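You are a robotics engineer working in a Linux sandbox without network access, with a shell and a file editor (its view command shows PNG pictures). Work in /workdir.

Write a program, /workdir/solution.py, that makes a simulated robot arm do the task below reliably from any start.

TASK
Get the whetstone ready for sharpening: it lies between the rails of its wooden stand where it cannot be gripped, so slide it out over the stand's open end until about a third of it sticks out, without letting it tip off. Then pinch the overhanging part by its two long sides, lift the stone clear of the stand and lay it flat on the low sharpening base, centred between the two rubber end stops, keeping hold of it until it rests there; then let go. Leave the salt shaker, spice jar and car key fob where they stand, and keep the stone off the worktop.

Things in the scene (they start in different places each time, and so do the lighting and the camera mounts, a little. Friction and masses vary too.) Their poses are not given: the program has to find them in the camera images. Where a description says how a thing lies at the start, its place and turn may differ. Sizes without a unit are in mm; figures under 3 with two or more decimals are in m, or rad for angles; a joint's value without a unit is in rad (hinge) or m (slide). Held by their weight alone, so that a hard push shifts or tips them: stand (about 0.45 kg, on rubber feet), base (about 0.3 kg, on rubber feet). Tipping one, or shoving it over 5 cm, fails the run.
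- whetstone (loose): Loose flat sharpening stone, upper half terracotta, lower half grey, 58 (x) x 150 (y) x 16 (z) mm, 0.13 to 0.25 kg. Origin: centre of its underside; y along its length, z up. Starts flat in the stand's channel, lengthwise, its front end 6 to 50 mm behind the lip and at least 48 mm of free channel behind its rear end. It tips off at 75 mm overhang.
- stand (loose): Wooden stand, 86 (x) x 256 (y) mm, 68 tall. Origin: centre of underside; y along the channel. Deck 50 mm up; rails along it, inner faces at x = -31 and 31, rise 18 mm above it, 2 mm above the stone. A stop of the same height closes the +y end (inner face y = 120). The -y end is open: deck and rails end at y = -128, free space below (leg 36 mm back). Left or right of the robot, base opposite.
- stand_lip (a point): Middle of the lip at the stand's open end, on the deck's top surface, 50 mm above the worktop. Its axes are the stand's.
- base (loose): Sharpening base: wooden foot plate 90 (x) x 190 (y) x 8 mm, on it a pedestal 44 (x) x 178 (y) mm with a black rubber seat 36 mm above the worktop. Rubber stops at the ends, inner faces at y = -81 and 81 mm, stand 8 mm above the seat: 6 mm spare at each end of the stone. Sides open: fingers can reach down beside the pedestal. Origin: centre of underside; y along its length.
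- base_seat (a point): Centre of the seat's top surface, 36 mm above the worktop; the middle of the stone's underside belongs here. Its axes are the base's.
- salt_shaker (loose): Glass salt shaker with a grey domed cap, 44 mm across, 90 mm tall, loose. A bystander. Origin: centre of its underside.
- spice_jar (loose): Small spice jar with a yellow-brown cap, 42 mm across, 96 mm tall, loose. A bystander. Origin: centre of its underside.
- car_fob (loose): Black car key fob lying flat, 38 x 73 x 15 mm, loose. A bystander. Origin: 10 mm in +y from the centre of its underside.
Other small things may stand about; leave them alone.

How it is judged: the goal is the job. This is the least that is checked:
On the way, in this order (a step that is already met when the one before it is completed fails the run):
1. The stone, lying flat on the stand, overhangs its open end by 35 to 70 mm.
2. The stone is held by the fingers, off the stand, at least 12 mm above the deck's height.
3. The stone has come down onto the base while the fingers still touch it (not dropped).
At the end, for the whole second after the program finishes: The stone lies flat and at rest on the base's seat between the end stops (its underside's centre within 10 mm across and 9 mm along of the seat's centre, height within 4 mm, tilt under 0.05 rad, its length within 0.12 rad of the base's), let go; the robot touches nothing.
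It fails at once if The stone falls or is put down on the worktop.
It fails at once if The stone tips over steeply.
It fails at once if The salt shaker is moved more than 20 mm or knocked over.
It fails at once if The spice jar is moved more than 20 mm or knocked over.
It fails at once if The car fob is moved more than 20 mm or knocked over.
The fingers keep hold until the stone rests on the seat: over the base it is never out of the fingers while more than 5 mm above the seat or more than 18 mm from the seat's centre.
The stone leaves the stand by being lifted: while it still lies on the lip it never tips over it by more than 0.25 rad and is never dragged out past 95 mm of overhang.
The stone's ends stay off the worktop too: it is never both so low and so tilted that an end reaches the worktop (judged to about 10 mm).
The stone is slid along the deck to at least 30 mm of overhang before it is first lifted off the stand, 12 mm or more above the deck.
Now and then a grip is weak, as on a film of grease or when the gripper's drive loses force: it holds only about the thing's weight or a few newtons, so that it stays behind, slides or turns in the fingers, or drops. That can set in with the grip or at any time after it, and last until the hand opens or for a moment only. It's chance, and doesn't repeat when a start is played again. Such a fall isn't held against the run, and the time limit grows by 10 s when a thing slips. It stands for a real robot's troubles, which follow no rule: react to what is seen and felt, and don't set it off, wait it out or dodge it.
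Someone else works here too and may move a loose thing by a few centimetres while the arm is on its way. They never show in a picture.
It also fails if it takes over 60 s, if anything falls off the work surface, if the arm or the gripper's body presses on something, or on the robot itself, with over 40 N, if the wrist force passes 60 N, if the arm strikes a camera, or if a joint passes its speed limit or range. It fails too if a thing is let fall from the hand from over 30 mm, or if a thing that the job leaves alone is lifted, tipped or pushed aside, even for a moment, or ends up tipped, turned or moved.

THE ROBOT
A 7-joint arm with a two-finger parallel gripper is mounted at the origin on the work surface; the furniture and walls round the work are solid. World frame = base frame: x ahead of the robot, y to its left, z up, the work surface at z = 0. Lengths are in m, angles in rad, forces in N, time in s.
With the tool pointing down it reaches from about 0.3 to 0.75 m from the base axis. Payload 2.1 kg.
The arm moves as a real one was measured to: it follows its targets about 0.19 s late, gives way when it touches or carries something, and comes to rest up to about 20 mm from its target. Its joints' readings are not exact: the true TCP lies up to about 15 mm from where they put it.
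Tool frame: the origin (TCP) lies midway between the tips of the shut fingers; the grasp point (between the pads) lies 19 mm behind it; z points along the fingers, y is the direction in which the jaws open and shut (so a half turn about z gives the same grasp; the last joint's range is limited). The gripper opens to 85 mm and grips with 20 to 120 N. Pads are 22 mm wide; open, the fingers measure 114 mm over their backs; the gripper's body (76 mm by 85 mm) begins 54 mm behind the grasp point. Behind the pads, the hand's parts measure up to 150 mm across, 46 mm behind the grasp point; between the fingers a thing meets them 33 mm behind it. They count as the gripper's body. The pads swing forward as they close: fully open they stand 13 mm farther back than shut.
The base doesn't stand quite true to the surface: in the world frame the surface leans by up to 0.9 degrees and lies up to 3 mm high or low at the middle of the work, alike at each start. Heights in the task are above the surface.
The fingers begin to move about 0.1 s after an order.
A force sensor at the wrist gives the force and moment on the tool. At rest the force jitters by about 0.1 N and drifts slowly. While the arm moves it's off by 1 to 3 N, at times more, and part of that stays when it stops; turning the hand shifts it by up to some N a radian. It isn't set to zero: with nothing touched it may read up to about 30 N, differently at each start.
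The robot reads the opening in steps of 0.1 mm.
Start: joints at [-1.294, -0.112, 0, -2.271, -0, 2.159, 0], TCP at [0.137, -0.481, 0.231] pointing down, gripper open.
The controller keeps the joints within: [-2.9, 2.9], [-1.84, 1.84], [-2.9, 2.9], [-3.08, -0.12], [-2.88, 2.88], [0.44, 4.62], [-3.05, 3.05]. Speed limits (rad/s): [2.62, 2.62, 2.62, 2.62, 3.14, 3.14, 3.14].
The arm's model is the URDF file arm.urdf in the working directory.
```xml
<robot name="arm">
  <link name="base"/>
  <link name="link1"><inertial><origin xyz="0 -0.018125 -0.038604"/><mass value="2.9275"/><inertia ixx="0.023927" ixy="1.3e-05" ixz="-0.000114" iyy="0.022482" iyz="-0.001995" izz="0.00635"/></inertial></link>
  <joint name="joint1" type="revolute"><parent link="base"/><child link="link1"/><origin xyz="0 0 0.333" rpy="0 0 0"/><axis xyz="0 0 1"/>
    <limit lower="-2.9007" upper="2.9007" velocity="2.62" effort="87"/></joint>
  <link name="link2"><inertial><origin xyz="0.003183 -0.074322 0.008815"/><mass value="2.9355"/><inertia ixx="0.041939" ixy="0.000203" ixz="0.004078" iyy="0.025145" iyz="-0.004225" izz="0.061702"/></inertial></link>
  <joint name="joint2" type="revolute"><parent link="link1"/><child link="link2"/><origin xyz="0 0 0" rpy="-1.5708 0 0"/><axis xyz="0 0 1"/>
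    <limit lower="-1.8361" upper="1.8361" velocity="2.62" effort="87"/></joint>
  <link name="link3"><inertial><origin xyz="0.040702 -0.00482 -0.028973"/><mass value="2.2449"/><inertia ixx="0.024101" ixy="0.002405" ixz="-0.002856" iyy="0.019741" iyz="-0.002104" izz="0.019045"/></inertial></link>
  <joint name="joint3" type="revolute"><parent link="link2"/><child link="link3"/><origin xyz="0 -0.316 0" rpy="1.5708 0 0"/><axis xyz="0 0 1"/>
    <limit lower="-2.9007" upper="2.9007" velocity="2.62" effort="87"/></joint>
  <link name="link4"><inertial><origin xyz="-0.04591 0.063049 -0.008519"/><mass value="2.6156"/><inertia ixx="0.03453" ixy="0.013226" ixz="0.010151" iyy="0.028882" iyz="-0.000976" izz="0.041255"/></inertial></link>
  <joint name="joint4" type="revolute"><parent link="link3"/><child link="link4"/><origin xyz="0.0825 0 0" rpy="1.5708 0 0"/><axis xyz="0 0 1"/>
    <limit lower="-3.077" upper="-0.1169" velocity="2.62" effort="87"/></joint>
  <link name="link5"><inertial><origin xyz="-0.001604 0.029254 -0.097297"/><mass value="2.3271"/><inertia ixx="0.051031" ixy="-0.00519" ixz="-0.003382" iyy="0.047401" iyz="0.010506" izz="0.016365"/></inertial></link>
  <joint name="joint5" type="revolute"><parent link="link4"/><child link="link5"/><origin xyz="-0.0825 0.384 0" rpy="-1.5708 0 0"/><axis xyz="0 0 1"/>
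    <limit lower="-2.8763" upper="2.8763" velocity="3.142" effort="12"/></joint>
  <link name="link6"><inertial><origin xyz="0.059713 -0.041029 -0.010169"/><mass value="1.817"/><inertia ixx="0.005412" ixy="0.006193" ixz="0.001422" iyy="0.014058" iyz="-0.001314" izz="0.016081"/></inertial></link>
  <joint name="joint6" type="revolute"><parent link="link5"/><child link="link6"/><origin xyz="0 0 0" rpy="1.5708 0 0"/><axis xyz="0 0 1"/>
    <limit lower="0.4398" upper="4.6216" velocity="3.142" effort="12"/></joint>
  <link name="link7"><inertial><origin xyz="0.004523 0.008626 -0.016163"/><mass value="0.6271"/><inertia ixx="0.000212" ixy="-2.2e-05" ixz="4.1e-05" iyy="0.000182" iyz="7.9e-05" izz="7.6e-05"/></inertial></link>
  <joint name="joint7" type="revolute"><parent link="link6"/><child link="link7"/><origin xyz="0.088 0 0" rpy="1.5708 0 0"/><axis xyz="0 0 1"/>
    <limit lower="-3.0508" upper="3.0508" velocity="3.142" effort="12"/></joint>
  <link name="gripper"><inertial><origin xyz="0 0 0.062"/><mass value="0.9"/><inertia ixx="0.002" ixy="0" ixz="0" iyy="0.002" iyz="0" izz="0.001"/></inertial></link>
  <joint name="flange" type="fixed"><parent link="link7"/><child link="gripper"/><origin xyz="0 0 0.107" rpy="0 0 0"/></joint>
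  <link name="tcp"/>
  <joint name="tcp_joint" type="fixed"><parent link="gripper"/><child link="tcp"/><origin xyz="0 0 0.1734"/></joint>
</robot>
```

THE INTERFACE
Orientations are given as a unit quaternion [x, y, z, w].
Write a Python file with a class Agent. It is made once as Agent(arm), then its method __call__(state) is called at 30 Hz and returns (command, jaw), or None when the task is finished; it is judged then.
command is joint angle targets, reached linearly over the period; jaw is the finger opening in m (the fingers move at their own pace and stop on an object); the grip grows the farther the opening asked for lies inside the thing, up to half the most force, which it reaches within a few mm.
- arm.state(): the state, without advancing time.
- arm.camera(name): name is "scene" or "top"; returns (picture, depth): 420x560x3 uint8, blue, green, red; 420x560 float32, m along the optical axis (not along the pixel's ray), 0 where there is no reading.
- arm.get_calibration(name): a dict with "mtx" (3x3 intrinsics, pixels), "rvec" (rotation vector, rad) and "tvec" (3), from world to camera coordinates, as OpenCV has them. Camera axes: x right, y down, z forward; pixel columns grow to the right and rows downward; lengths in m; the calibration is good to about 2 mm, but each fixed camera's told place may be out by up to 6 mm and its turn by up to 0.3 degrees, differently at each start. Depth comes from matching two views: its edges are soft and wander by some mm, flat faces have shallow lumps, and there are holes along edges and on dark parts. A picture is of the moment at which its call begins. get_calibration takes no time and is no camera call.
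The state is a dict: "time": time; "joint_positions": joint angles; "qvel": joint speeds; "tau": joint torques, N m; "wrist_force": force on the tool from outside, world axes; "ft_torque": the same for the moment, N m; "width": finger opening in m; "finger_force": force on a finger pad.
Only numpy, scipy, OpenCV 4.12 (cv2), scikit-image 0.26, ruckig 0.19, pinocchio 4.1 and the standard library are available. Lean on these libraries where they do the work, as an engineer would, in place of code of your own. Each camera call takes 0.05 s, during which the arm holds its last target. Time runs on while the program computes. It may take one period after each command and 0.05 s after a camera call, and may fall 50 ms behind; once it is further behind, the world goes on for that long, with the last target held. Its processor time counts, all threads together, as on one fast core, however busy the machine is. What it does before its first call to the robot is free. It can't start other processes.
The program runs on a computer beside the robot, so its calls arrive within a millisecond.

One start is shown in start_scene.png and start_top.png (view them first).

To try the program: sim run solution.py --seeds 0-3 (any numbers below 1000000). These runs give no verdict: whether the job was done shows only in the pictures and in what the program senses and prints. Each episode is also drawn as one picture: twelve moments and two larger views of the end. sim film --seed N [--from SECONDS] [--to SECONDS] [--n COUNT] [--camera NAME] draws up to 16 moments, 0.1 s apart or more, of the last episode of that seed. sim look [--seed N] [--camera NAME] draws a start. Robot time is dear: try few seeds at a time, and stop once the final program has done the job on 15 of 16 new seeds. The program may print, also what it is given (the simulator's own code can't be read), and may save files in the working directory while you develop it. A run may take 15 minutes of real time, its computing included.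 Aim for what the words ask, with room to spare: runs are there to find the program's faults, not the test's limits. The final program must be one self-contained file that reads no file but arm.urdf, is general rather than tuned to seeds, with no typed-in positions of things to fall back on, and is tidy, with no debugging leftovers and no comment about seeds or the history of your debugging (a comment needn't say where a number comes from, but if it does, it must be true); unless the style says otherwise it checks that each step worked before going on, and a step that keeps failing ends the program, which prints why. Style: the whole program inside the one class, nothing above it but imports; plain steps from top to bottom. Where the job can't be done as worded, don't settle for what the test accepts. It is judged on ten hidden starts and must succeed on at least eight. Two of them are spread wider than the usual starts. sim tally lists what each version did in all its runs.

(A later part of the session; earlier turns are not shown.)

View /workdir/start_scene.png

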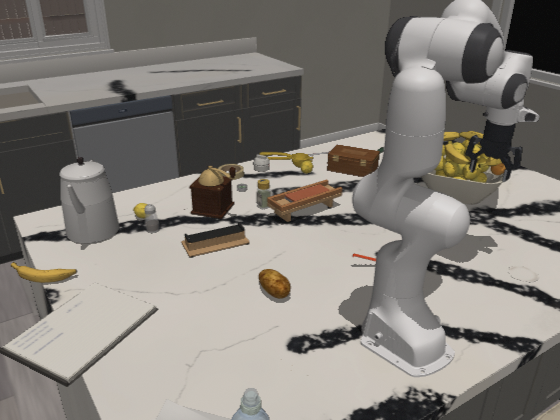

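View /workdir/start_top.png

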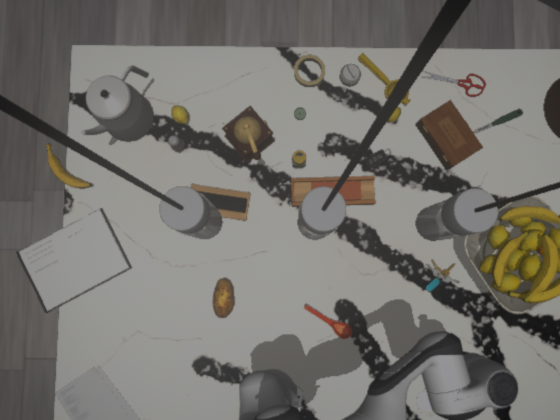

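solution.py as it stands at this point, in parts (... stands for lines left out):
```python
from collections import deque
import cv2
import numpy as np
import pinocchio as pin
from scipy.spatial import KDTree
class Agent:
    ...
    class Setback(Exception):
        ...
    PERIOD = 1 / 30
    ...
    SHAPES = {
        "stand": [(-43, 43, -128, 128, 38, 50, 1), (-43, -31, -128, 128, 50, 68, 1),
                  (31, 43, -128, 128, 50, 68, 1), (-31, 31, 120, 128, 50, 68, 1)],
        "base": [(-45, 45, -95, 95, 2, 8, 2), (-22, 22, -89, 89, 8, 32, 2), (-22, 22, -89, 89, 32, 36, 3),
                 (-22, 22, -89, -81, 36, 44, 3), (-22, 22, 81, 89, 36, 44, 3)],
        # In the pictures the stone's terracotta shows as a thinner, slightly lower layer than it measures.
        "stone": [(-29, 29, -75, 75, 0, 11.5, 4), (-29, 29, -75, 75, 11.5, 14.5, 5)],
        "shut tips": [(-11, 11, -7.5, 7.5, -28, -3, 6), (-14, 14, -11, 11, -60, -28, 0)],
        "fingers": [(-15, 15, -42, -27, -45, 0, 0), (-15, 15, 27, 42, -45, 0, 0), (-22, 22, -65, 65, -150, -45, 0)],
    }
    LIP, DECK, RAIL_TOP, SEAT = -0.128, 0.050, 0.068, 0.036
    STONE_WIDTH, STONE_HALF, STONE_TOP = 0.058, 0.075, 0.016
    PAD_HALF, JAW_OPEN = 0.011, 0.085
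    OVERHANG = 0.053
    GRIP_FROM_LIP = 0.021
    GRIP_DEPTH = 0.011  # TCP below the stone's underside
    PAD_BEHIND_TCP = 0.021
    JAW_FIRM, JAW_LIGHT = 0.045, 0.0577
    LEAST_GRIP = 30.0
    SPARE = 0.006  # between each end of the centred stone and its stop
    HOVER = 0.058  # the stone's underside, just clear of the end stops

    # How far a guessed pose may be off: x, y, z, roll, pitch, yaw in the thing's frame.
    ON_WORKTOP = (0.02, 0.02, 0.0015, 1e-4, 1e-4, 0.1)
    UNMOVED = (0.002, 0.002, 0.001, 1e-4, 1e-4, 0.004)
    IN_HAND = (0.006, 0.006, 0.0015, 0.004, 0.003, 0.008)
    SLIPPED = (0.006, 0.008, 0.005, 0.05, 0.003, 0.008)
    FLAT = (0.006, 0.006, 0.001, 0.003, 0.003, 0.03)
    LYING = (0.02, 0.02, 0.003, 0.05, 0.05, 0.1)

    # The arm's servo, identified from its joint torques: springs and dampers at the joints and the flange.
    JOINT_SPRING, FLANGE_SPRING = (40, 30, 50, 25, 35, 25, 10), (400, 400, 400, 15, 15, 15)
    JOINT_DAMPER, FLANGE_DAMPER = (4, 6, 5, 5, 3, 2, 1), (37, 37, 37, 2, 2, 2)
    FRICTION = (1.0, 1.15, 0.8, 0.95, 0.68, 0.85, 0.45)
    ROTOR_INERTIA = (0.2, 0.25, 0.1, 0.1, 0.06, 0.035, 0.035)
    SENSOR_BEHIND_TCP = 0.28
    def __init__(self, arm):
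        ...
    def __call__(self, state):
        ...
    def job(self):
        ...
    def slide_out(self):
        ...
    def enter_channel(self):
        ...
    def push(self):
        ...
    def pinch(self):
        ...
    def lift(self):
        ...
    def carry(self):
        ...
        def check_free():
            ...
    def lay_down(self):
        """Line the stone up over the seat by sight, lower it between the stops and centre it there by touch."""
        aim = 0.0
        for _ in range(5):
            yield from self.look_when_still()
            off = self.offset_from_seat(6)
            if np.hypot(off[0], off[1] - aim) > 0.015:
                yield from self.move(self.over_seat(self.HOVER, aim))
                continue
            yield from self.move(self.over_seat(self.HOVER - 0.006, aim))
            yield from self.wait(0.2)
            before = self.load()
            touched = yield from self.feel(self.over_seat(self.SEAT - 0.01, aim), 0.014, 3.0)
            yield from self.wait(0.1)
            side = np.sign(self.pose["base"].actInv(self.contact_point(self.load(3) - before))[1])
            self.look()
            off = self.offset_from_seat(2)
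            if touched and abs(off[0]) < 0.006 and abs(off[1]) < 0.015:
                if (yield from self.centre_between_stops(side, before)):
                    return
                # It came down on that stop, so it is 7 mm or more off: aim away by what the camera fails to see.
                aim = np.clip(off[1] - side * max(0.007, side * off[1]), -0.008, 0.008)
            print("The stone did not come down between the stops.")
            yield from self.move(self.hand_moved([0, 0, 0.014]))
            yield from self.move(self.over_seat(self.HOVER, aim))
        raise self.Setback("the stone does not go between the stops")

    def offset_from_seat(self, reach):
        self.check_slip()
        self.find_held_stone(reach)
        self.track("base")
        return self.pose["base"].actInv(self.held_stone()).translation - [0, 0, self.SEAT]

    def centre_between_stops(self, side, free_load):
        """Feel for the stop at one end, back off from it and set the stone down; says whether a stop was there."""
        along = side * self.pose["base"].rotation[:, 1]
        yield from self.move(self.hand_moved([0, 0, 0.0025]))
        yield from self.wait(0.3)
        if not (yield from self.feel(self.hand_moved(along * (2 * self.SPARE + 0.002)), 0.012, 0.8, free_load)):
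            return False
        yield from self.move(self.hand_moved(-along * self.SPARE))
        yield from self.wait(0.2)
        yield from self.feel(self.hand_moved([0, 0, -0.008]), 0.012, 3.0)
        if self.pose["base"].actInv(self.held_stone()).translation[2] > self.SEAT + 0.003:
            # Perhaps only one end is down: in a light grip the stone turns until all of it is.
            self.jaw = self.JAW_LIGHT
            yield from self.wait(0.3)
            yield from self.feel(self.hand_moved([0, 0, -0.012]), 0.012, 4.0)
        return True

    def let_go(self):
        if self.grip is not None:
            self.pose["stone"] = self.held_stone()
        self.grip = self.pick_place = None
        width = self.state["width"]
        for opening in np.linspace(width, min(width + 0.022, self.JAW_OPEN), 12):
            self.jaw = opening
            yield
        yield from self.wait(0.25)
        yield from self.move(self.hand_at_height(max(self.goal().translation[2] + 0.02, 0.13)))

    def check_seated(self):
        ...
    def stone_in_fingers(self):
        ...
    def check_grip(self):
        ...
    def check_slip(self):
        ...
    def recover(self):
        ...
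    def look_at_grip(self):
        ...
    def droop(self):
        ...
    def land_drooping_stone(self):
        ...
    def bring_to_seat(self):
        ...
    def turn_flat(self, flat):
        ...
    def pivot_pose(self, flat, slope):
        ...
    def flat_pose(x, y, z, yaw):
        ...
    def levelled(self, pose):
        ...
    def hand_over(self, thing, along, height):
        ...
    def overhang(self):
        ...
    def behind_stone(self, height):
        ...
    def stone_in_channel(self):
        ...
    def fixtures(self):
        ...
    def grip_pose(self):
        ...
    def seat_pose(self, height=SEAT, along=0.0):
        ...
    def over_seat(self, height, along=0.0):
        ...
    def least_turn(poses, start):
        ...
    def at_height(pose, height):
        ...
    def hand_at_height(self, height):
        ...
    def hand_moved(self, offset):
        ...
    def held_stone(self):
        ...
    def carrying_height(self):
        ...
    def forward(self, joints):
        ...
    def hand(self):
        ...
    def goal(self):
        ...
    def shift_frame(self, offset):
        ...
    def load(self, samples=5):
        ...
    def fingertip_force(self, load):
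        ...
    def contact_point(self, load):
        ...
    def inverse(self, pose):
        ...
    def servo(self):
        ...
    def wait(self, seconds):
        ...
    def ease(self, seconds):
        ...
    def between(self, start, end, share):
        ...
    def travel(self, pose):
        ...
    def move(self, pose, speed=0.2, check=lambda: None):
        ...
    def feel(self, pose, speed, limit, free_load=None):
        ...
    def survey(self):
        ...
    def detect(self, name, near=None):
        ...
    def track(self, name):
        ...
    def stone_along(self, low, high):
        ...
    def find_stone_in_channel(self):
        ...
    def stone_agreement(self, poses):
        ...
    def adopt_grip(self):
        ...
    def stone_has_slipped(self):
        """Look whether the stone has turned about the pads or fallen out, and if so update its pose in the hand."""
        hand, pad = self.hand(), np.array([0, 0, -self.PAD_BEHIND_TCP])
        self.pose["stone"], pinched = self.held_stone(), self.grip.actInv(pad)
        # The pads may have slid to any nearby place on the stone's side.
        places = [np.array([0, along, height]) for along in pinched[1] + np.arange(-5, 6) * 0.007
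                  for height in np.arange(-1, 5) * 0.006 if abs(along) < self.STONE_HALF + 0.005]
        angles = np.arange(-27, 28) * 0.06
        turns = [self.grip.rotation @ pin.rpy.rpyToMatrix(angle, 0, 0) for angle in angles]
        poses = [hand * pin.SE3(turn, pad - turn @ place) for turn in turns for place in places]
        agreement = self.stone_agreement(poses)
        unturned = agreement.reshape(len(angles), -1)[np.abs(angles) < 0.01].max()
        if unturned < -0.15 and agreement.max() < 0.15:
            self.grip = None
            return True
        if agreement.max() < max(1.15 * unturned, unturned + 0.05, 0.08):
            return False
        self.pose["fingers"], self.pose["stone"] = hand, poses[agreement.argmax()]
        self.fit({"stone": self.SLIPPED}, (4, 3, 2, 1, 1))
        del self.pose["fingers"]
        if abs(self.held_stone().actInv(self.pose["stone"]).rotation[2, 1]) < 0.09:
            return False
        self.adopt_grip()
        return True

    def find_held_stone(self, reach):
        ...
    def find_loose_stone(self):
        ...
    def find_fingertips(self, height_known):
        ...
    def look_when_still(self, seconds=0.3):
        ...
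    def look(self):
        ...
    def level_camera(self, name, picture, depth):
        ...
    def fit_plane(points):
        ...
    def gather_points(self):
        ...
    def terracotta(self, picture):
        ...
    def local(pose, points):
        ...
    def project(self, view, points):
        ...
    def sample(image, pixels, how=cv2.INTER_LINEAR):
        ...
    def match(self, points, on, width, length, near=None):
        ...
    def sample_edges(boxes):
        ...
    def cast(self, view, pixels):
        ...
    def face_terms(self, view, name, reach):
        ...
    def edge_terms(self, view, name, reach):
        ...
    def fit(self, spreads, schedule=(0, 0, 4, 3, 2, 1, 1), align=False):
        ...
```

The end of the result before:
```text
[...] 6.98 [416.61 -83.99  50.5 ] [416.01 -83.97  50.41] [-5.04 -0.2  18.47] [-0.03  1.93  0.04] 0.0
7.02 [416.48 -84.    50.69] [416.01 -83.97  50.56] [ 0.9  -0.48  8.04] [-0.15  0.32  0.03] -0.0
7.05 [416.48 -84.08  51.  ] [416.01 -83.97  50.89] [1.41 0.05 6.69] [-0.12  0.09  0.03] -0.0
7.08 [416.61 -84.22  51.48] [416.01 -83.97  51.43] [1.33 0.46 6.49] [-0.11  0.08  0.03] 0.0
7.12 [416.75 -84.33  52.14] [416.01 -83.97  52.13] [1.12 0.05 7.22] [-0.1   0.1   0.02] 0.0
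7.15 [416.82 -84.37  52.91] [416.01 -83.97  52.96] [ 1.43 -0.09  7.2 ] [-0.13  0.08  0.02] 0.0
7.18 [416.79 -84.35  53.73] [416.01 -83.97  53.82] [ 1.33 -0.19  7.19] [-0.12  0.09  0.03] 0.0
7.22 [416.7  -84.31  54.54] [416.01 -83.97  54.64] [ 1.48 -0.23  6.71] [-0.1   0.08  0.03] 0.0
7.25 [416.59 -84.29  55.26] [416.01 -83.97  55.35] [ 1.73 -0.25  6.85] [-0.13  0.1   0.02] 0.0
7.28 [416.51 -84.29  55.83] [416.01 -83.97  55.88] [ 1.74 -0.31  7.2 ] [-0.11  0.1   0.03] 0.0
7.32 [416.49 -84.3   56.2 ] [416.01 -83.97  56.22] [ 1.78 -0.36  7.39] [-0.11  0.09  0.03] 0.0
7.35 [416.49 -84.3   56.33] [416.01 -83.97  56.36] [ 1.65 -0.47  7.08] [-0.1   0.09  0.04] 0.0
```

```bash
cd /workdir && cat > an2.py <<'EOF'
import pickle,glob,numpy as np,pinocchio as pin,cv2,os,sys
from solution import Agent
np.set_printoptions(precision=1,suppress=True,linewidth=190)
class Arm:
    def state(s): return s.sh['state']
    def camera(s,n): p,d=s.sh[n][0]; return p,(d/1e4).astype(np.float32)
    def get_calibration(s,n): return s.sh[n+'_cal']
pri=[(0.006,0.006,0.0015,0.004,0.003,0.008),(0.006,0.006,0.0015,0.004,0.003,0.02),(0.006,0.006,0.0015,0.008,0.003,0.025),(0.006,0.006,0.0015,0.002,0.003,0.025)]
R=[]
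for f in sorted(glob.glob('data/r_*.pkl'),key=os.path.getmtime):
    log,shots=pickle.load(open(f,'rb'))
    fin=None
    for k,sh in enumerate(shots):
        for names,poses,_ in sh.get('fits',[]):
            if names==['stone'] and 'fingers' not in poses and 'base' in poses:
                r=pin.SE3(poses['base']).actInv(pin.SE3(poses['stone']))
                if np.abs(r.translation-[0,0,.036]).max()<.015 and r.translation[2]<.0395: fin=(k,r)
    if not fin: continue
    held=[k for k,sh in enumerate(shots[:fin[0]]) if any('fingers' in p for _,p,_ in sh['fits'])]
    if not held: continue
    run=[held[-1]]
    while run[0]-1 in held: run.insert(0,run[0]-1)
    sh=shots[run[0]]
    arm=Arm();arm.sh=shots[0];a=Agent(arm)
    try: a.survey()
    except Exception as e: continue
    arm.sh=sh
    for n in a.cameras: a.cameras[n]['pose']=pin.SE3(sh['cams'][n])
    a.look()
    base=pin.SE3([p for _,p,_ in sh['fits']][-1]['base'])
    old=pin.SE3([p for n,p,_ in sh['fits'] if n==['stone']][-1]['stone'])
    yaw=lambda r:r.rotation[1,0]*r.rotation[0,0]
    last=pin.SE3([p for n,p,_ in shots[run[-1]]['fits'] if n==['stone']][-1]['stone']); lb=pin.SE3(shots[run[-1]]['fits'][-1][1]['base'])
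    if abs(base.actInv(old).rotation[2,1])>.05 or np.abs(base.actInv(old).translation[:2]).max()>.04: continue
    row=[]
    for p in pri:
        a.frame=pin.SE3(sh['frame']);a.grip=pin.SE3(sh['grip']);a.pose={'base':base,'stand':pin.SE3(sh['before']['stand'])};a.IN_HAND=p
        a.find_held_stone(6); s=a.held_stone()
        d=base.actInv(s);o=base.actInv(old);l=lb.actInv(last)
        # error that would be left = final error minus what this fit sees beyond the one used
        ey=yaw(fin[1])-(yaw(d)-yaw(o)); ex=fin[1].translation[0]-(d.translation[0]-o.translation[0])
        row+=[ex*1e3,ey*1e3,(ex-ey*base.actInv(a.hand()).translation[1])*1e3]
    R.append(row);print(f[7:],np.array(row))
R=np.array(R);print('mean',R.mean(0));print('rms',np.sqrt((R**2).mean(0)))
EOF
python3 an2.py
```

```text
225462220.pkl [-0.1 34.7  1.8 -0.9 16.4 -0.  -0.6 21.9  0.6 -1.  18.3 -0. ]
225524941.pkl [-0.2  3.6 -0.2 -0.3  9.4 -0.3 -0.5 13.7 -0.5 -0.1  7.8 -0.1]
225703668.pkl [ -3.4  -9.2  -3.7  -3.4 -11.9  -3.8  -3.3 -10.2  -3.6  -3.5 -13.9  -3.9]
225756381.pkl [ -0.2  -1.   -0.2   0.5  -5.5   0.5   0.9 -12.2   0.9   0.6  -6.    0.6]
225957068.pkl [-1.4  9.8 -1.5 -1.4  3.5 -1.4 -1.2  1.6 -1.2 -1.9 12.6 -1.9]
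226041552.pkl [0.2 7.9 0.2 0.3 5.6 0.3 0.4 4.6 0.4 0.3 5.4 0.3]
226099741.pkl [1.1 5.2 1.3 1.  4.3 1.2 1.1 5.4 1.4 1.1 6.4 1.4]
226267549.pkl [-0.4  2.7 -0.4 -0.3  2.3 -0.3 -0.7  9.  -0.7 -0.2  1.3 -0.2]
226333530.pkl [  0.4 -29.6  -0.9   1.8  -6.6   1.5   2.1  -0.8   2.1   0.8 -18.4  -0. ]
226426738.pkl [ -1.3 -18.   -1.3  -1.2 -21.6  -1.2  -1.2 -22.8  -1.2  -1.1 -23.4  -1.1]
226513268.pkl [-0.1 -2.4 -0.1 -0.4  5.3 -0.4 -0.7 11.4 -0.7 -0.6  7.2 -0.6]
226682460.pkl [ -0.7  14.2   0.1  -2.  -11.6  -2.6  -2.  -11.   -2.6  -2.  -14.6  -2.8]
226738583.pkl [-1.1 -3.4 -1.2 -1.3 -0.6 -1.4  0.1 10.   0.6 -1.6 -1.6 -1.6]
227032790.pkl [ 7.4 36.1  9.1  5.5 10.9  6.   5.5  4.8  5.7  5.5  9.9  6. ]
227034992.pkl [ 4.8 47.7  7.1  5.  52.6  7.5  4.9 51.7  7.3  5.  53.9  7.6]
227040173.pkl [ 1.7 15.5  2.3  1.8 16.   2.4  1.9 19.2  2.6  1.9 19.   2.6]
mean [0.4 7.1 0.8 0.3 4.3 0.5 0.4 6.  0.7 0.2 4.  0.4]
rms [ 2.5 20.5  3.2  2.3 16.6  2.8  2.3 17.7  2.8  2.3 18.3  2.9]
```

```bash
cd /workdir && cp solution.py v_a.py && cat > e1.py <<'EOF'
exec(open('ed.py').read())
rep("GRIP_FROM_LIP = 0.021","GRIP_FROM_LIP = 0.024")
rep("0.0015, 0.004, 0.003, 0.008)","0.0015, 0.004, 0.003, 0.02)")
rep('''    SPARE = 0.006  # between each end of the centred stone and its stop
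''','''    END_GAP = 0.006  # between each end of the centred stone and its stop
    SIDE_GAP = 0.007  # between each fingertip and the pedestal
''')
rep("self.centre_between_stops(side, before)","self.centre_on_seat(side, before)")
sub('    def centre_between_stops','        yield from self.feel(self.hand_moved([0, 0, -0.008])','''    def centre_on_seat(self, side, free_load):
        """Centre the stone by touch just above the seat and set it down; says whether it is between the stops."""
        across, along, _ = self.pose["base"].rotation.T
        yield from self.move(self.hand_moved([0, 0, 0.0025]))
        yield from self.wait(0.3)
        yield from self.touch_and_back_off(across, self.SIDE_GAP, free_load)
        if not (yield from self.touch_and_back_off(side * along, self.END_GAP, free_load)):
            return False
''')
rep('''    def let_go(self):
''','''    def touch_and_back_off(self, direction, gap, free_load):
        """Feel for the base in one direction and go back by `gap`, or to the start; says whether it was felt."""
        start = self.goal()
        touched = yield from self.feel(self.hand_moved(direction * (2 * gap + 0.002)), 0.012, 0.8, free_load)
        yield from self.move(self.hand_moved(-direction * gap) if touched else start)
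        yield from self.wait(0.2)
        return touched

    def let_go(self):
''')
save()
EOF
python3 e1.py; sed -n '/def centre_on_seat/,/def let_go/p' solution.py
cat > tap.py <<'EOF'

_C = Agent
class Agent(_C):
    def touch_and_back_off(self, direction, gap, free_load):
        p = self.hand().translation
        r = yield from _C.touch_and_back_off(self, direction, gap, free_load)
        print("probe", gap, r, "net shift", round(1e3 * (self.hand().translation - p) @ direction, 1))
        return r
EOF
cat solution.py devtail.py tap.py away.py > dev.py; rm -f data/away_*; sim run dev.py --seeds 101-102 | cut -c1-200; python3 -c "
import cv2,glob,numpy as np
f=sorted(glob.glob('data/away_*'));print(f);cv2.imwrite('m.png',np.vstack([cv2.imread(x) for x in f]))"
```

View /workdir/m.png

```text
    def centre_on_seat(self, side, free_load):
        """Centre the stone by touch just above the seat and set it down; says whether it is between the stops."""
        across, along, _ = self.pose["base"].rotation.T
        yield from self.move(self.hand_moved([0, 0, 0.0025]))
        yield from self.wait(0.3)
        yield from self.touch_and_back_off(across, self.SIDE_GAP, free_load)
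        if not (yield from self.touch_and_back_off(side * along, self.END_GAP, free_load)):
            return False
        yield from self.feel(self.hand_moved([0, 0, -0.008]), 0.012, 3.0)
        if self.pose["base"].actInv(self.held_stone()).translation[2] > self.SEAT + 0.003:
            # Perhaps only one end is down: in a light grip the stone turns until all of it is.
            self.jaw = self.JAW_LIGHT
            yield from self.wait(0.3)
            yield from self.feel(self.hand_moved([0, 0, -0.012]), 0.012, 4.0)
        return True

    def touch_and_back_off(self, direction, gap, free_load):
        """Feel for the base in one direction and go back by `gap`, or to the start; says whether it was felt."""
        start = self.goal()
        touched = yield from self.feel(self.hand_moved(direction * (2 * gap + 0.002)), 0.012, 0.8, free_load)
        yield from self.move(self.hand_moved(-direction * gap) if touched else start)
        yield from self.wait(0.2)
        return touched

    def let_go(self):
seed 101: ran (35.6 s, 1.6 s of it while the program computed)
  peaks (forces smoothed over 0.04 s; joint_speed as a share of its limit): {'wrist_N': 6.73, 'joint_speed': 0.62}
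  printed:
    The stone overhangs the lip by 52 mm.
    probe 0.007 True net shift 1.2
    probe 0.006 True net shift -0.2
    The stone lies on the base, -0.4 mm across and -0.5 mm along from the seat's centre.
    clear view [ 1.   0.3 38.1] 0.026
    data/r_227268621.pkl
seed 102: stopped at 70.00 s: out of time (70.0 s, 3.15 s of it while the program computed)
  peaks (forces smoothed over 0.04 s; joint_speed as a share of its limit): {'wrist_N': 7.24, 'joint_speed': 0.58}; upsets: ['base was moved 26 mm at 2.1 s']
  printed:
    The stone overhangs the lip by 51 mm.
    probe 0.007 False net shift -0.2
    probe 0.006 False net shift 1.4
    The stone did not come down between the stops.
    probe 0.007 False net shift 0.0
    probe 0.006 False net shift 1.4
    The stone did not come down between the stops.
    probe 0.007 False net shift -0.2
    probe 0.006 False net shift 1.4
    The stone did not come down between the stops.
    probe 0.007 False net shift -0.4
    probe 0.006 False net shift 1.5
    The stone did not come down between the stops.
    data/r_227287257.pkl
    probe 0.007 False net shift -0.3
    probe 0.006 False net shift 1.5
    The stone did not come down between the stops.
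    Setback: the stone does not go between the stops.
seed 101 drawn, picture: /workdir/pics/film_54_101.png
seed 102 drawn, picture: /workdir/pics/film_54_102.png
2 run
['data/away_6675.png']
```

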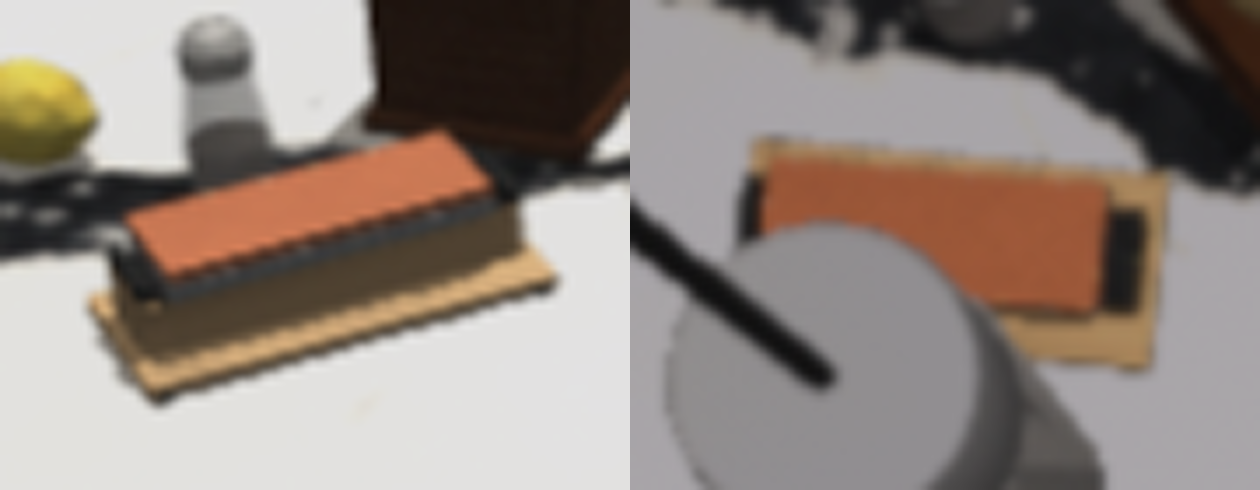

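```bash
cd /workdir && python3 - <<'EOF'
import pickle,numpy as np,cv2,pinocchio as pin
np.set_printoptions(precision=2,suppress=True,linewidth=170)
log,shots=pickle.load(open('/workdir/data/r_227287257.pkl','rb'))
ims=[]
for sh in shots[4:]:
    t=sh['state']['time']
    P=pin.SE3(sh['cams']['scene']);p=P.actInv(sh['before']['base'][:3,3]+[0,0,.04]);K=np.array(sh['scene_cal']['mtx']);c=(K@p)[:2]/p[2]
    ims.append(cv2.resize(cv2.getRectSubPix(sh['scene'][0][0],(80,50),tuple(map(float,c))),None,fx=8,fy=8,interpolation=cv2.INTER_CUBIC))
    b=pin.SE3(sh['fits'][-1][1]['base']);s=pin.SE3([p for n,p,_ in sh['fits'] if n==['stone']][-1]['stone']);r=b.actInv(s)
    print(round(t,1),b.translation*1e3,1e3*pin.rpy.matrixToRpy(b.rotation)[2],r.translation*1e3,1e3*pin.rpy.matrixToRpy(r.rotation), P.translation)
cv2.imwrite('/workdir/m.png',np.vstack([np.hstack(ims[i:i+2]) for i in (0,2,4)]))
for k in (5,7,9):
  t=shots[k]['state']['time'];print()
  for st,h,g,j in log:
    if t-.55<st['time']<t: print(round(st['time'],2),h[:3,3]*1e3,np.array(st['wrist_force']),np.array(st['ft_torque']),round(st['width']*1e3,1))
EOF
```

View /workdir/m.png

```text
20.3 [ 514.65 -161.76   -2.12] 47.90890428837667 [ 3.07  8.63 52.95] [-3.96 -0.92 58.89] [-0.69  0.77  0.86]
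22.1 [ 511.61 -159.62    0.23] 49.54673176905702 [ 6.71 -5.58 42.11] [ 0.91 -2.81 -7.97] [-0.69  0.77  0.86]
28.6 [ 514.47 -161.37   -1.68] 49.87517510682275 [ 1.45 -9.02 58.32] [-3.01 -1.12 11.62] [-0.69  0.77  0.86]
30.7 [ 514.17 -161.46   -1.74] 45.443966554026076 [ 1.09 -9.85 41.9 ] [ 2.29 -2.78 -6.16] [-0.69  0.77  0.86]
37.2 [ 514.14 -160.88   -1.42] 46.35333652845041 [ 1.26 -7.26 57.46] [-2.96 -0.87 15.22] [-0.69  0.77  0.86]
39.4 [ 513.96 -161.55   -1.77] 44.53465741413999 [ 0.65 -9.07 41.75] [ 2.05 -2.29 -3.01] [-0.69  0.77  0.86]
45.8 [ 514.2  -161.21   -1.58] 48.09648160705367 [ 1.34 -8.41 57.72] [-4.03 -1.06 11.36] [-0.69  0.77  0.86]
48.0 [ 510.98 -159.29    0.22] 44.01656075493965 [  2.82 -11.01  39.53] [ 2.52 -2.73 -4.97] [-0.69  0.77  0.86]
54.5 [ 514.31 -161.37   -1.63] 49.32041928838473 [-0.25 -5.5  58.55] [-3.26 -1.32  6.45] [-0.69  0.77  0.86]
56.5 [ 514.1  -161.42   -1.93] 41.30113427324266 [-0.4  -9.09 42.12] [ 3.18 -1.44  3.26] [-0.69  0.77  0.86]

21.59 [ 513.42 -209.9    34.06] [ 6.08 -4.79 -0.72] [-0.12 -0.06  0.03] 56.8
21.62 [ 513.48 -209.84   33.84] [ 5.77 -5.43 -0.08] [-0.14  0.01  0.05] 56.8
21.66 [ 513.58 -209.79   33.7 ] [ 5.62 -5.27 -0.12] [-0.12  0.04  0.08] 56.8
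21.69 [ 513.7  -209.72   33.59] [ 5.53 -5.1   0.03] [-0.1   0.06  0.08] 56.8
21.73 [ 513.81 -209.66   33.46] [ 5.35 -4.88  0.01] [-0.1   0.09  0.11] 56.8
21.76 [ 513.89 -209.61   33.28] [ 5.26 -5.3   0.43] [-0.09  0.12  0.11] 56.8
21.79 [ 513.94 -209.57   33.06] [ 5.23 -5.14  0.81] [-0.08  0.13  0.13] 56.8
21.82 [ 513.97 -209.6    32.81] [ 5.18 -5.18  1.26] [0.01 0.15 0.14] 56.8
21.86 [ 513.99 -209.64   32.55] [ 4.85 -5.42  1.54] [0.06 0.21 0.15] 56.8
21.89 [ 514.03 -209.66   32.28] [ 4.53 -5.51  2.31] [0.09 0.24 0.16] 56.8
21.93 [ 517.99 -212.89   31.19] [ 5.48 -5.07  1.99] [0.24 0.08 0.06] 56.8

30.19 [ 513.57 -216.83   30.14] [ 5.61 -4.49 -0.92] [-0.02  0.06  0.09] 56.8
30.23 [ 513.66 -216.84   29.84] [ 5.14 -4.91 -0.48] [-0.03  0.12  0.11] 56.8
30.26 [ 513.76 -216.88   29.63] [ 5.36 -5.05 -0.14] [0.04 0.18 0.14] 56.8
30.29 [ 513.84 -216.9    29.48] [ 4.88 -4.94  0.26] [0.06 0.19 0.16] 56.8
30.32 [ 513.88 -216.91   29.34] [ 4.6  -4.99  0.64] [0.09 0.23 0.16] 56.8
30.36 [ 513.89 -216.92   29.2 ] [ 4.6  -4.72  0.54] [0.1  0.25 0.18] 56.8
30.39 [ 513.9  -216.93   29.03] [ 4.36 -4.8   0.85] [0.12 0.28 0.19] 56.8
30.43 [ 513.89 -216.92   28.81] [ 4.53 -5.33  1.31] [0.1  0.27 0.17] 56.8
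30.46 [ 513.89 -216.94   28.58] [ 4.25 -5.21  1.77] [0.13 0.29 0.18] 56.8
30.49 [ 513.9  -216.96   28.33] [ 4.26 -5.29  2.14] [0.16 0.35 0.21] 56.8
30.52 [ 515.07 -219.24   28.84] [ 4.72 -5.18  1.85] [0.32 0.17 0.11] 56.8

38.83 [ 513.56 -217.26   29.51] [ 5.31 -4.88 -0.97] [-0.01 -0.01  0.06] 56.8
38.86 [ 513.64 -217.27   29.17] [ 5.15 -5.16 -0.58] [-0.03  0.08  0.11] 56.8
38.89 [ 513.75 -217.27   28.92] [ 5.27 -5.31  0.09] [-0.07  0.14  0.13] 56.8
38.92 [ 513.84 -217.3    28.75] [ 5.22 -4.99  0.09] [-0.04  0.17  0.14] 56.8
38.96 [ 513.9  -217.31   28.61] [ 5.04 -5.34  0.6 ] [-0.02  0.21  0.17] 56.8
38.99 [ 513.92 -217.32   28.48] [ 5.26 -5.49  0.54] [-0.01  0.22  0.17] 56.8
39.02 [ 513.93 -217.34   28.33] [ 4.39 -5.38  0.89] [0.04 0.27 0.18] 56.8
39.06 [ 513.92 -217.34   28.14] [ 4.51 -5.18  1.17] [0.02 0.26 0.19] 56.8
39.09 [ 513.92 -217.35   27.91] [ 4.15 -5.64  1.8 ] [0.03 0.28 0.19] 56.8
39.12 [ 513.93 -217.36   27.65] [ 4.25 -5.77  2.16] [0.05 0.3  0.19] 56.8
39.16 [ 514.44 -218.56   28.58] [ 4.84 -5.71  2.02] [0.15 0.12 0.1 ] 56.8
```

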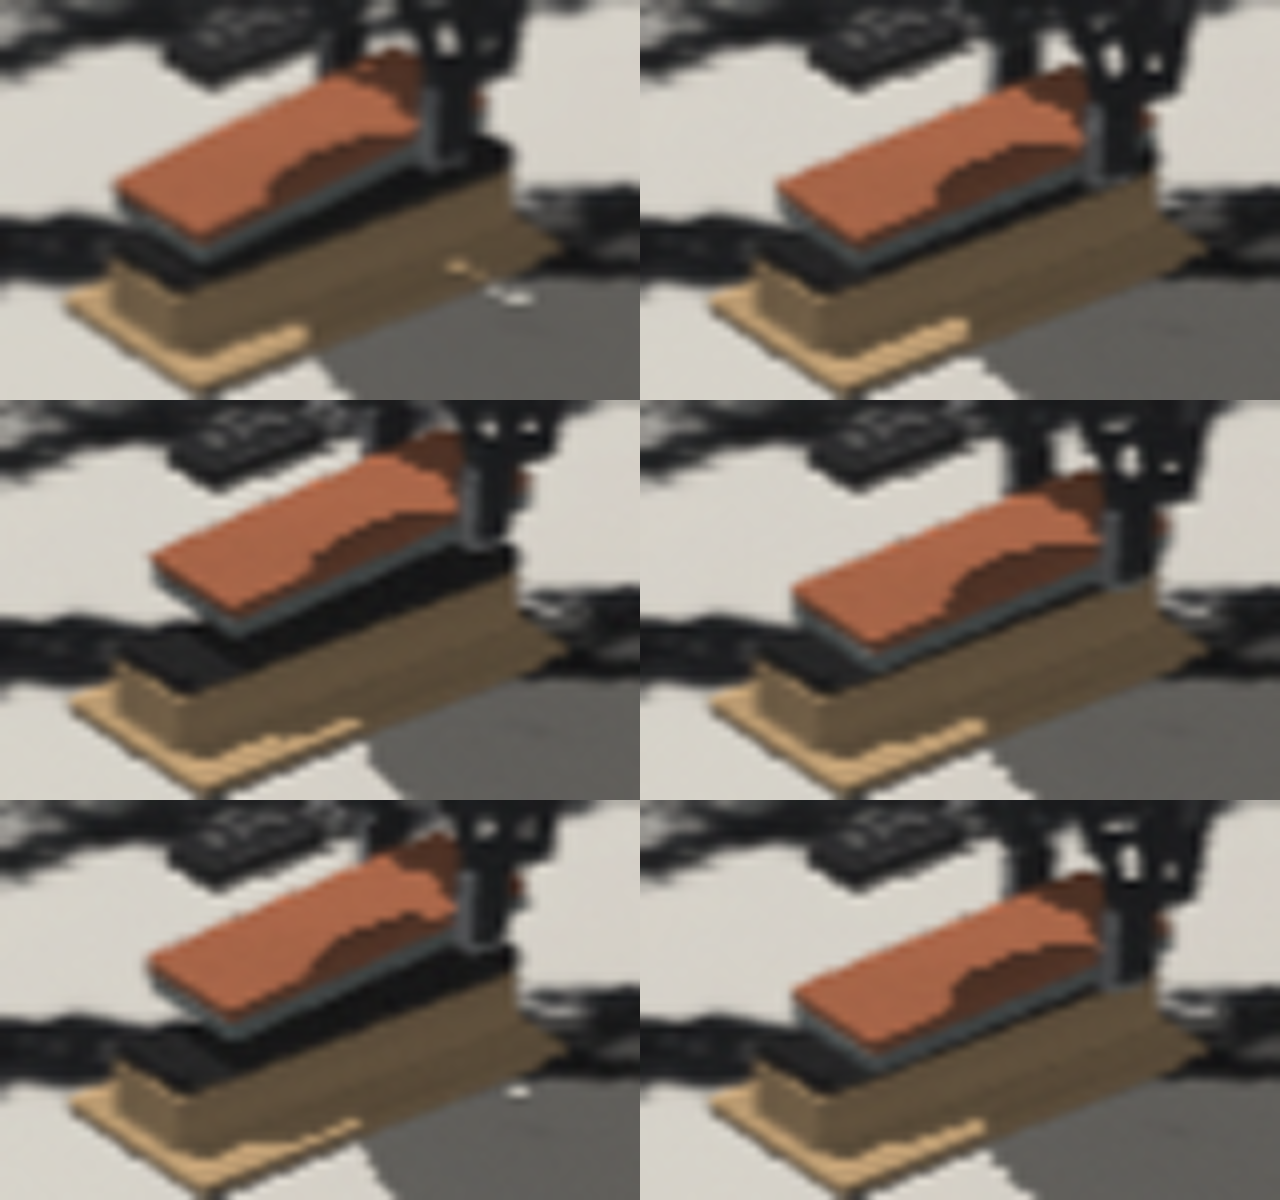

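```bash
cd /workdir && cat > e2.py <<'EOF'
exec(open('ed.py').read())
rep("0.0015, 0.004, 0.003, 0.02)","0.0015, 0.007, 0.003, 0.012)")
rep("LIP, DECK, RAIL_TOP, SEAT = -0.128, 0.050, 0.068, 0.036","LIP, DECK, RAIL_TOP, SEAT, STOP_HEIGHT = -0.128, 0.050, 0.068, 0.036, 0.008")
rep('''                # It came down on that stop, so it is 7 mm or more off: aim away by what the camera fails to see.
                aim = np.clip(off[1] - side * max(0.007, side * off[1]), -0.008, 0.008)
''','''                # It came down on that stop, or a fingertip on the seat; either leaves it about a stop's height up.
                self.shift_frame([0, 0, self.STOP_HEIGHT - off[2]])
                aim = np.clip(off[1] - side * max(0.005, side * off[1]), -0.008, 0.008)
''')
rep('''        yield from self.touch_and_back_off(across, self.SIDE_GAP, free_load)
        if not (yield from self.touch_and_back_off(side * along, self.END_GAP, free_load)):
            return False
        yield from self.feel(self.hand_moved([0, 0, -0.008]), 0.012, 3.0)
        if self.pose["base"].actInv(self.held_stone()).translation[2] > self.SEAT + 0.003:
''','''        if not (yield from self.touch_and_back_off(side * along, self.END_GAP, 0.022, free_load)):
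            return False
        fingers_low = yield from self.touch_and_back_off(across, self.SIDE_GAP, 0.015, free_load)
        yield from self.feel(self.hand_moved([0, 0, -0.008]), 0.012, 3.0)
        if not fingers_low or self.pose["base"].actInv(self.held_stone()).translation[2] > self.SEAT + 0.003:
''')
rep("def touch_and_back_off(self, direction, gap, free_load)","def touch_and_back_off(self, direction, gap, reach, free_load)")
rep("direction * (2 * gap + 0.002)","direction * reach")
rep('''        if abs(self.held_stone().actInv(self.pose["stone"]).rotation[2, 1]) < 0.09:
            return False
''','''        angle = self.held_stone().actInv(self.pose["stone"]).rotation[2, 1]
        if abs(angle) < 0.09:
            turn = self.grip.rotation @ pin.rpy.rpyToMatrix(angle, 0, 0)
            self.grip = pin.SE3(turn, pad - turn @ pinched)
            return False
''')
rep('''        """Look whether the stone has turned about the pads or fallen out, and if so update its pose in the hand."""''',
'''        """Update the stone's pose in the hand by sight; says whether it has turned far about the pads or fallen out."""''')
save()
EOF
python3 e2.py; awk 'length>120{print FILENAME": "FNR": "length}' solution.py
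cat > an3.py <<'EOF'
exec(open('an2.py').read().split('pri=')[0])
for f in sorted(glob.glob('data/r_*.pkl'),key=os.path.getmtime)[-16:]:
    log,shots=pickle.load(open(f,'rb'))
    arm=Arm();arm.sh=shots[0];a=Agent(arm);a.survey();out=[]
    for sh in shots[3:]:
        if np.allclose(sh['grip'],np.eye(4)) or abs(sh['state']['width']-.058)>.004: continue
        arm.sh=sh
        for n in a.cameras: a.cameras[n]['pose']=pin.SE3(sh['cams'][n])
        a.look();a.frame=pin.SE3(sh['frame']);g=a.grip=pin.SE3(sh['grip']);a.pose={k:pin.SE3(sh['before'][k]) for k in('base','stand')}
        r=a.stone_has_slipped()
        out.append(f"{sh['state']['time']:.0f}s:"+('gone' if a.grip is None else f"{1e3*g.actInv(a.grip).rotation[2,1]:.0f}"+'!'*r))
        if len(out)>5: break
    print(f[7:],*out)
log,shots=pickle.load(open('data/r_227287257.pkl','rb'))
print([(round(l[0]['time'],1),round(l[0]['finger_force']),round(l[0]['width']*1e3,1)) for l in log[420:680:8]])
EOF
python3 an3.py
```

```text
225703668.pkl 17s:0 19s:-241! 21s:gone 34s:0 37s:0 40s:0
225756381.pkl 17s:-0 28s:0 31s:0 33s:0
225957068.pkl 17s:0 20s:0 22s:-106! 23s:0 33s:-0 35s:-0
226041552.pkl 17s:-32 36s:0 39s:-25 41s:0
226099741.pkl 17s:-162! 26s:0 30s:0 32s:0
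226267549.pkl 17s:-53 21s:0 23s:-0 24s:-0 26s:-0 37s:-0
226333530.pkl 29s:0 33s:0 35s:0
226426738.pkl 17s:0 20s:gone 28s:0 30s:0 31s:0 33s:0
226513268.pkl 17s:0 28s:-0 30s:-0 32s:-0 33s:-0 44s:0
226682460.pkl 17s:0 21s:0 23s:-0 27s:-0 29s:-1 33s:-0
226738583.pkl 17s:-0 21s:-0 23s:0 27s:0 29s:0
227032790.pkl 17s:0 22s:0 24s:0
227034992.pkl 22s:0 26s:0 28s:0
227040173.pkl 24s:-0 28s:-25 31s:-0
227268621.pkl 17s:0 22s:0 25s:0
227287257.pkl 17s:0 20s:-71 22s:-4 29s:-46 31s:0 37s:-31
[(15.6, 41, 57.9), (15.8, 63, 57.5), (16.1, 63, 57.5), (16.4, 63, 57.5), (16.6, 63, 57.5), (17.2, 63, 57.5), (17.5, 63, 57.5), (17.8, 63, 57.5), (18.1, 63, 57.5), (18.3, 63, 57.5), (18.6, 72, 56.8), (18.9, 69, 56.8), (19.1, 69, 56.8), (19.4, 69, 56.8), (19.6, 69, 56.8), (19.9, 69, 56.8), (20.5, 69, 56.8), (20.8, 69, 56.8), (21.1, 69, 56.8), (21.3, 69, 56.8), (21.6, 69, 56.8), (21.9, 69, 56.8), (22.5, 69, 56.8), (22.8, 69, 56.8), (23.0, 69, 56.8), (23.3, 69, 56.8), (23.6, 69, 56.8), (23.8, 69, 56.8), (24.1, 69, 56.8), (24.4, 69, 56.8), (24.6, 69, 56.8), (24.9, 69, 56.8), (25.1, 69, 56.8)]
```

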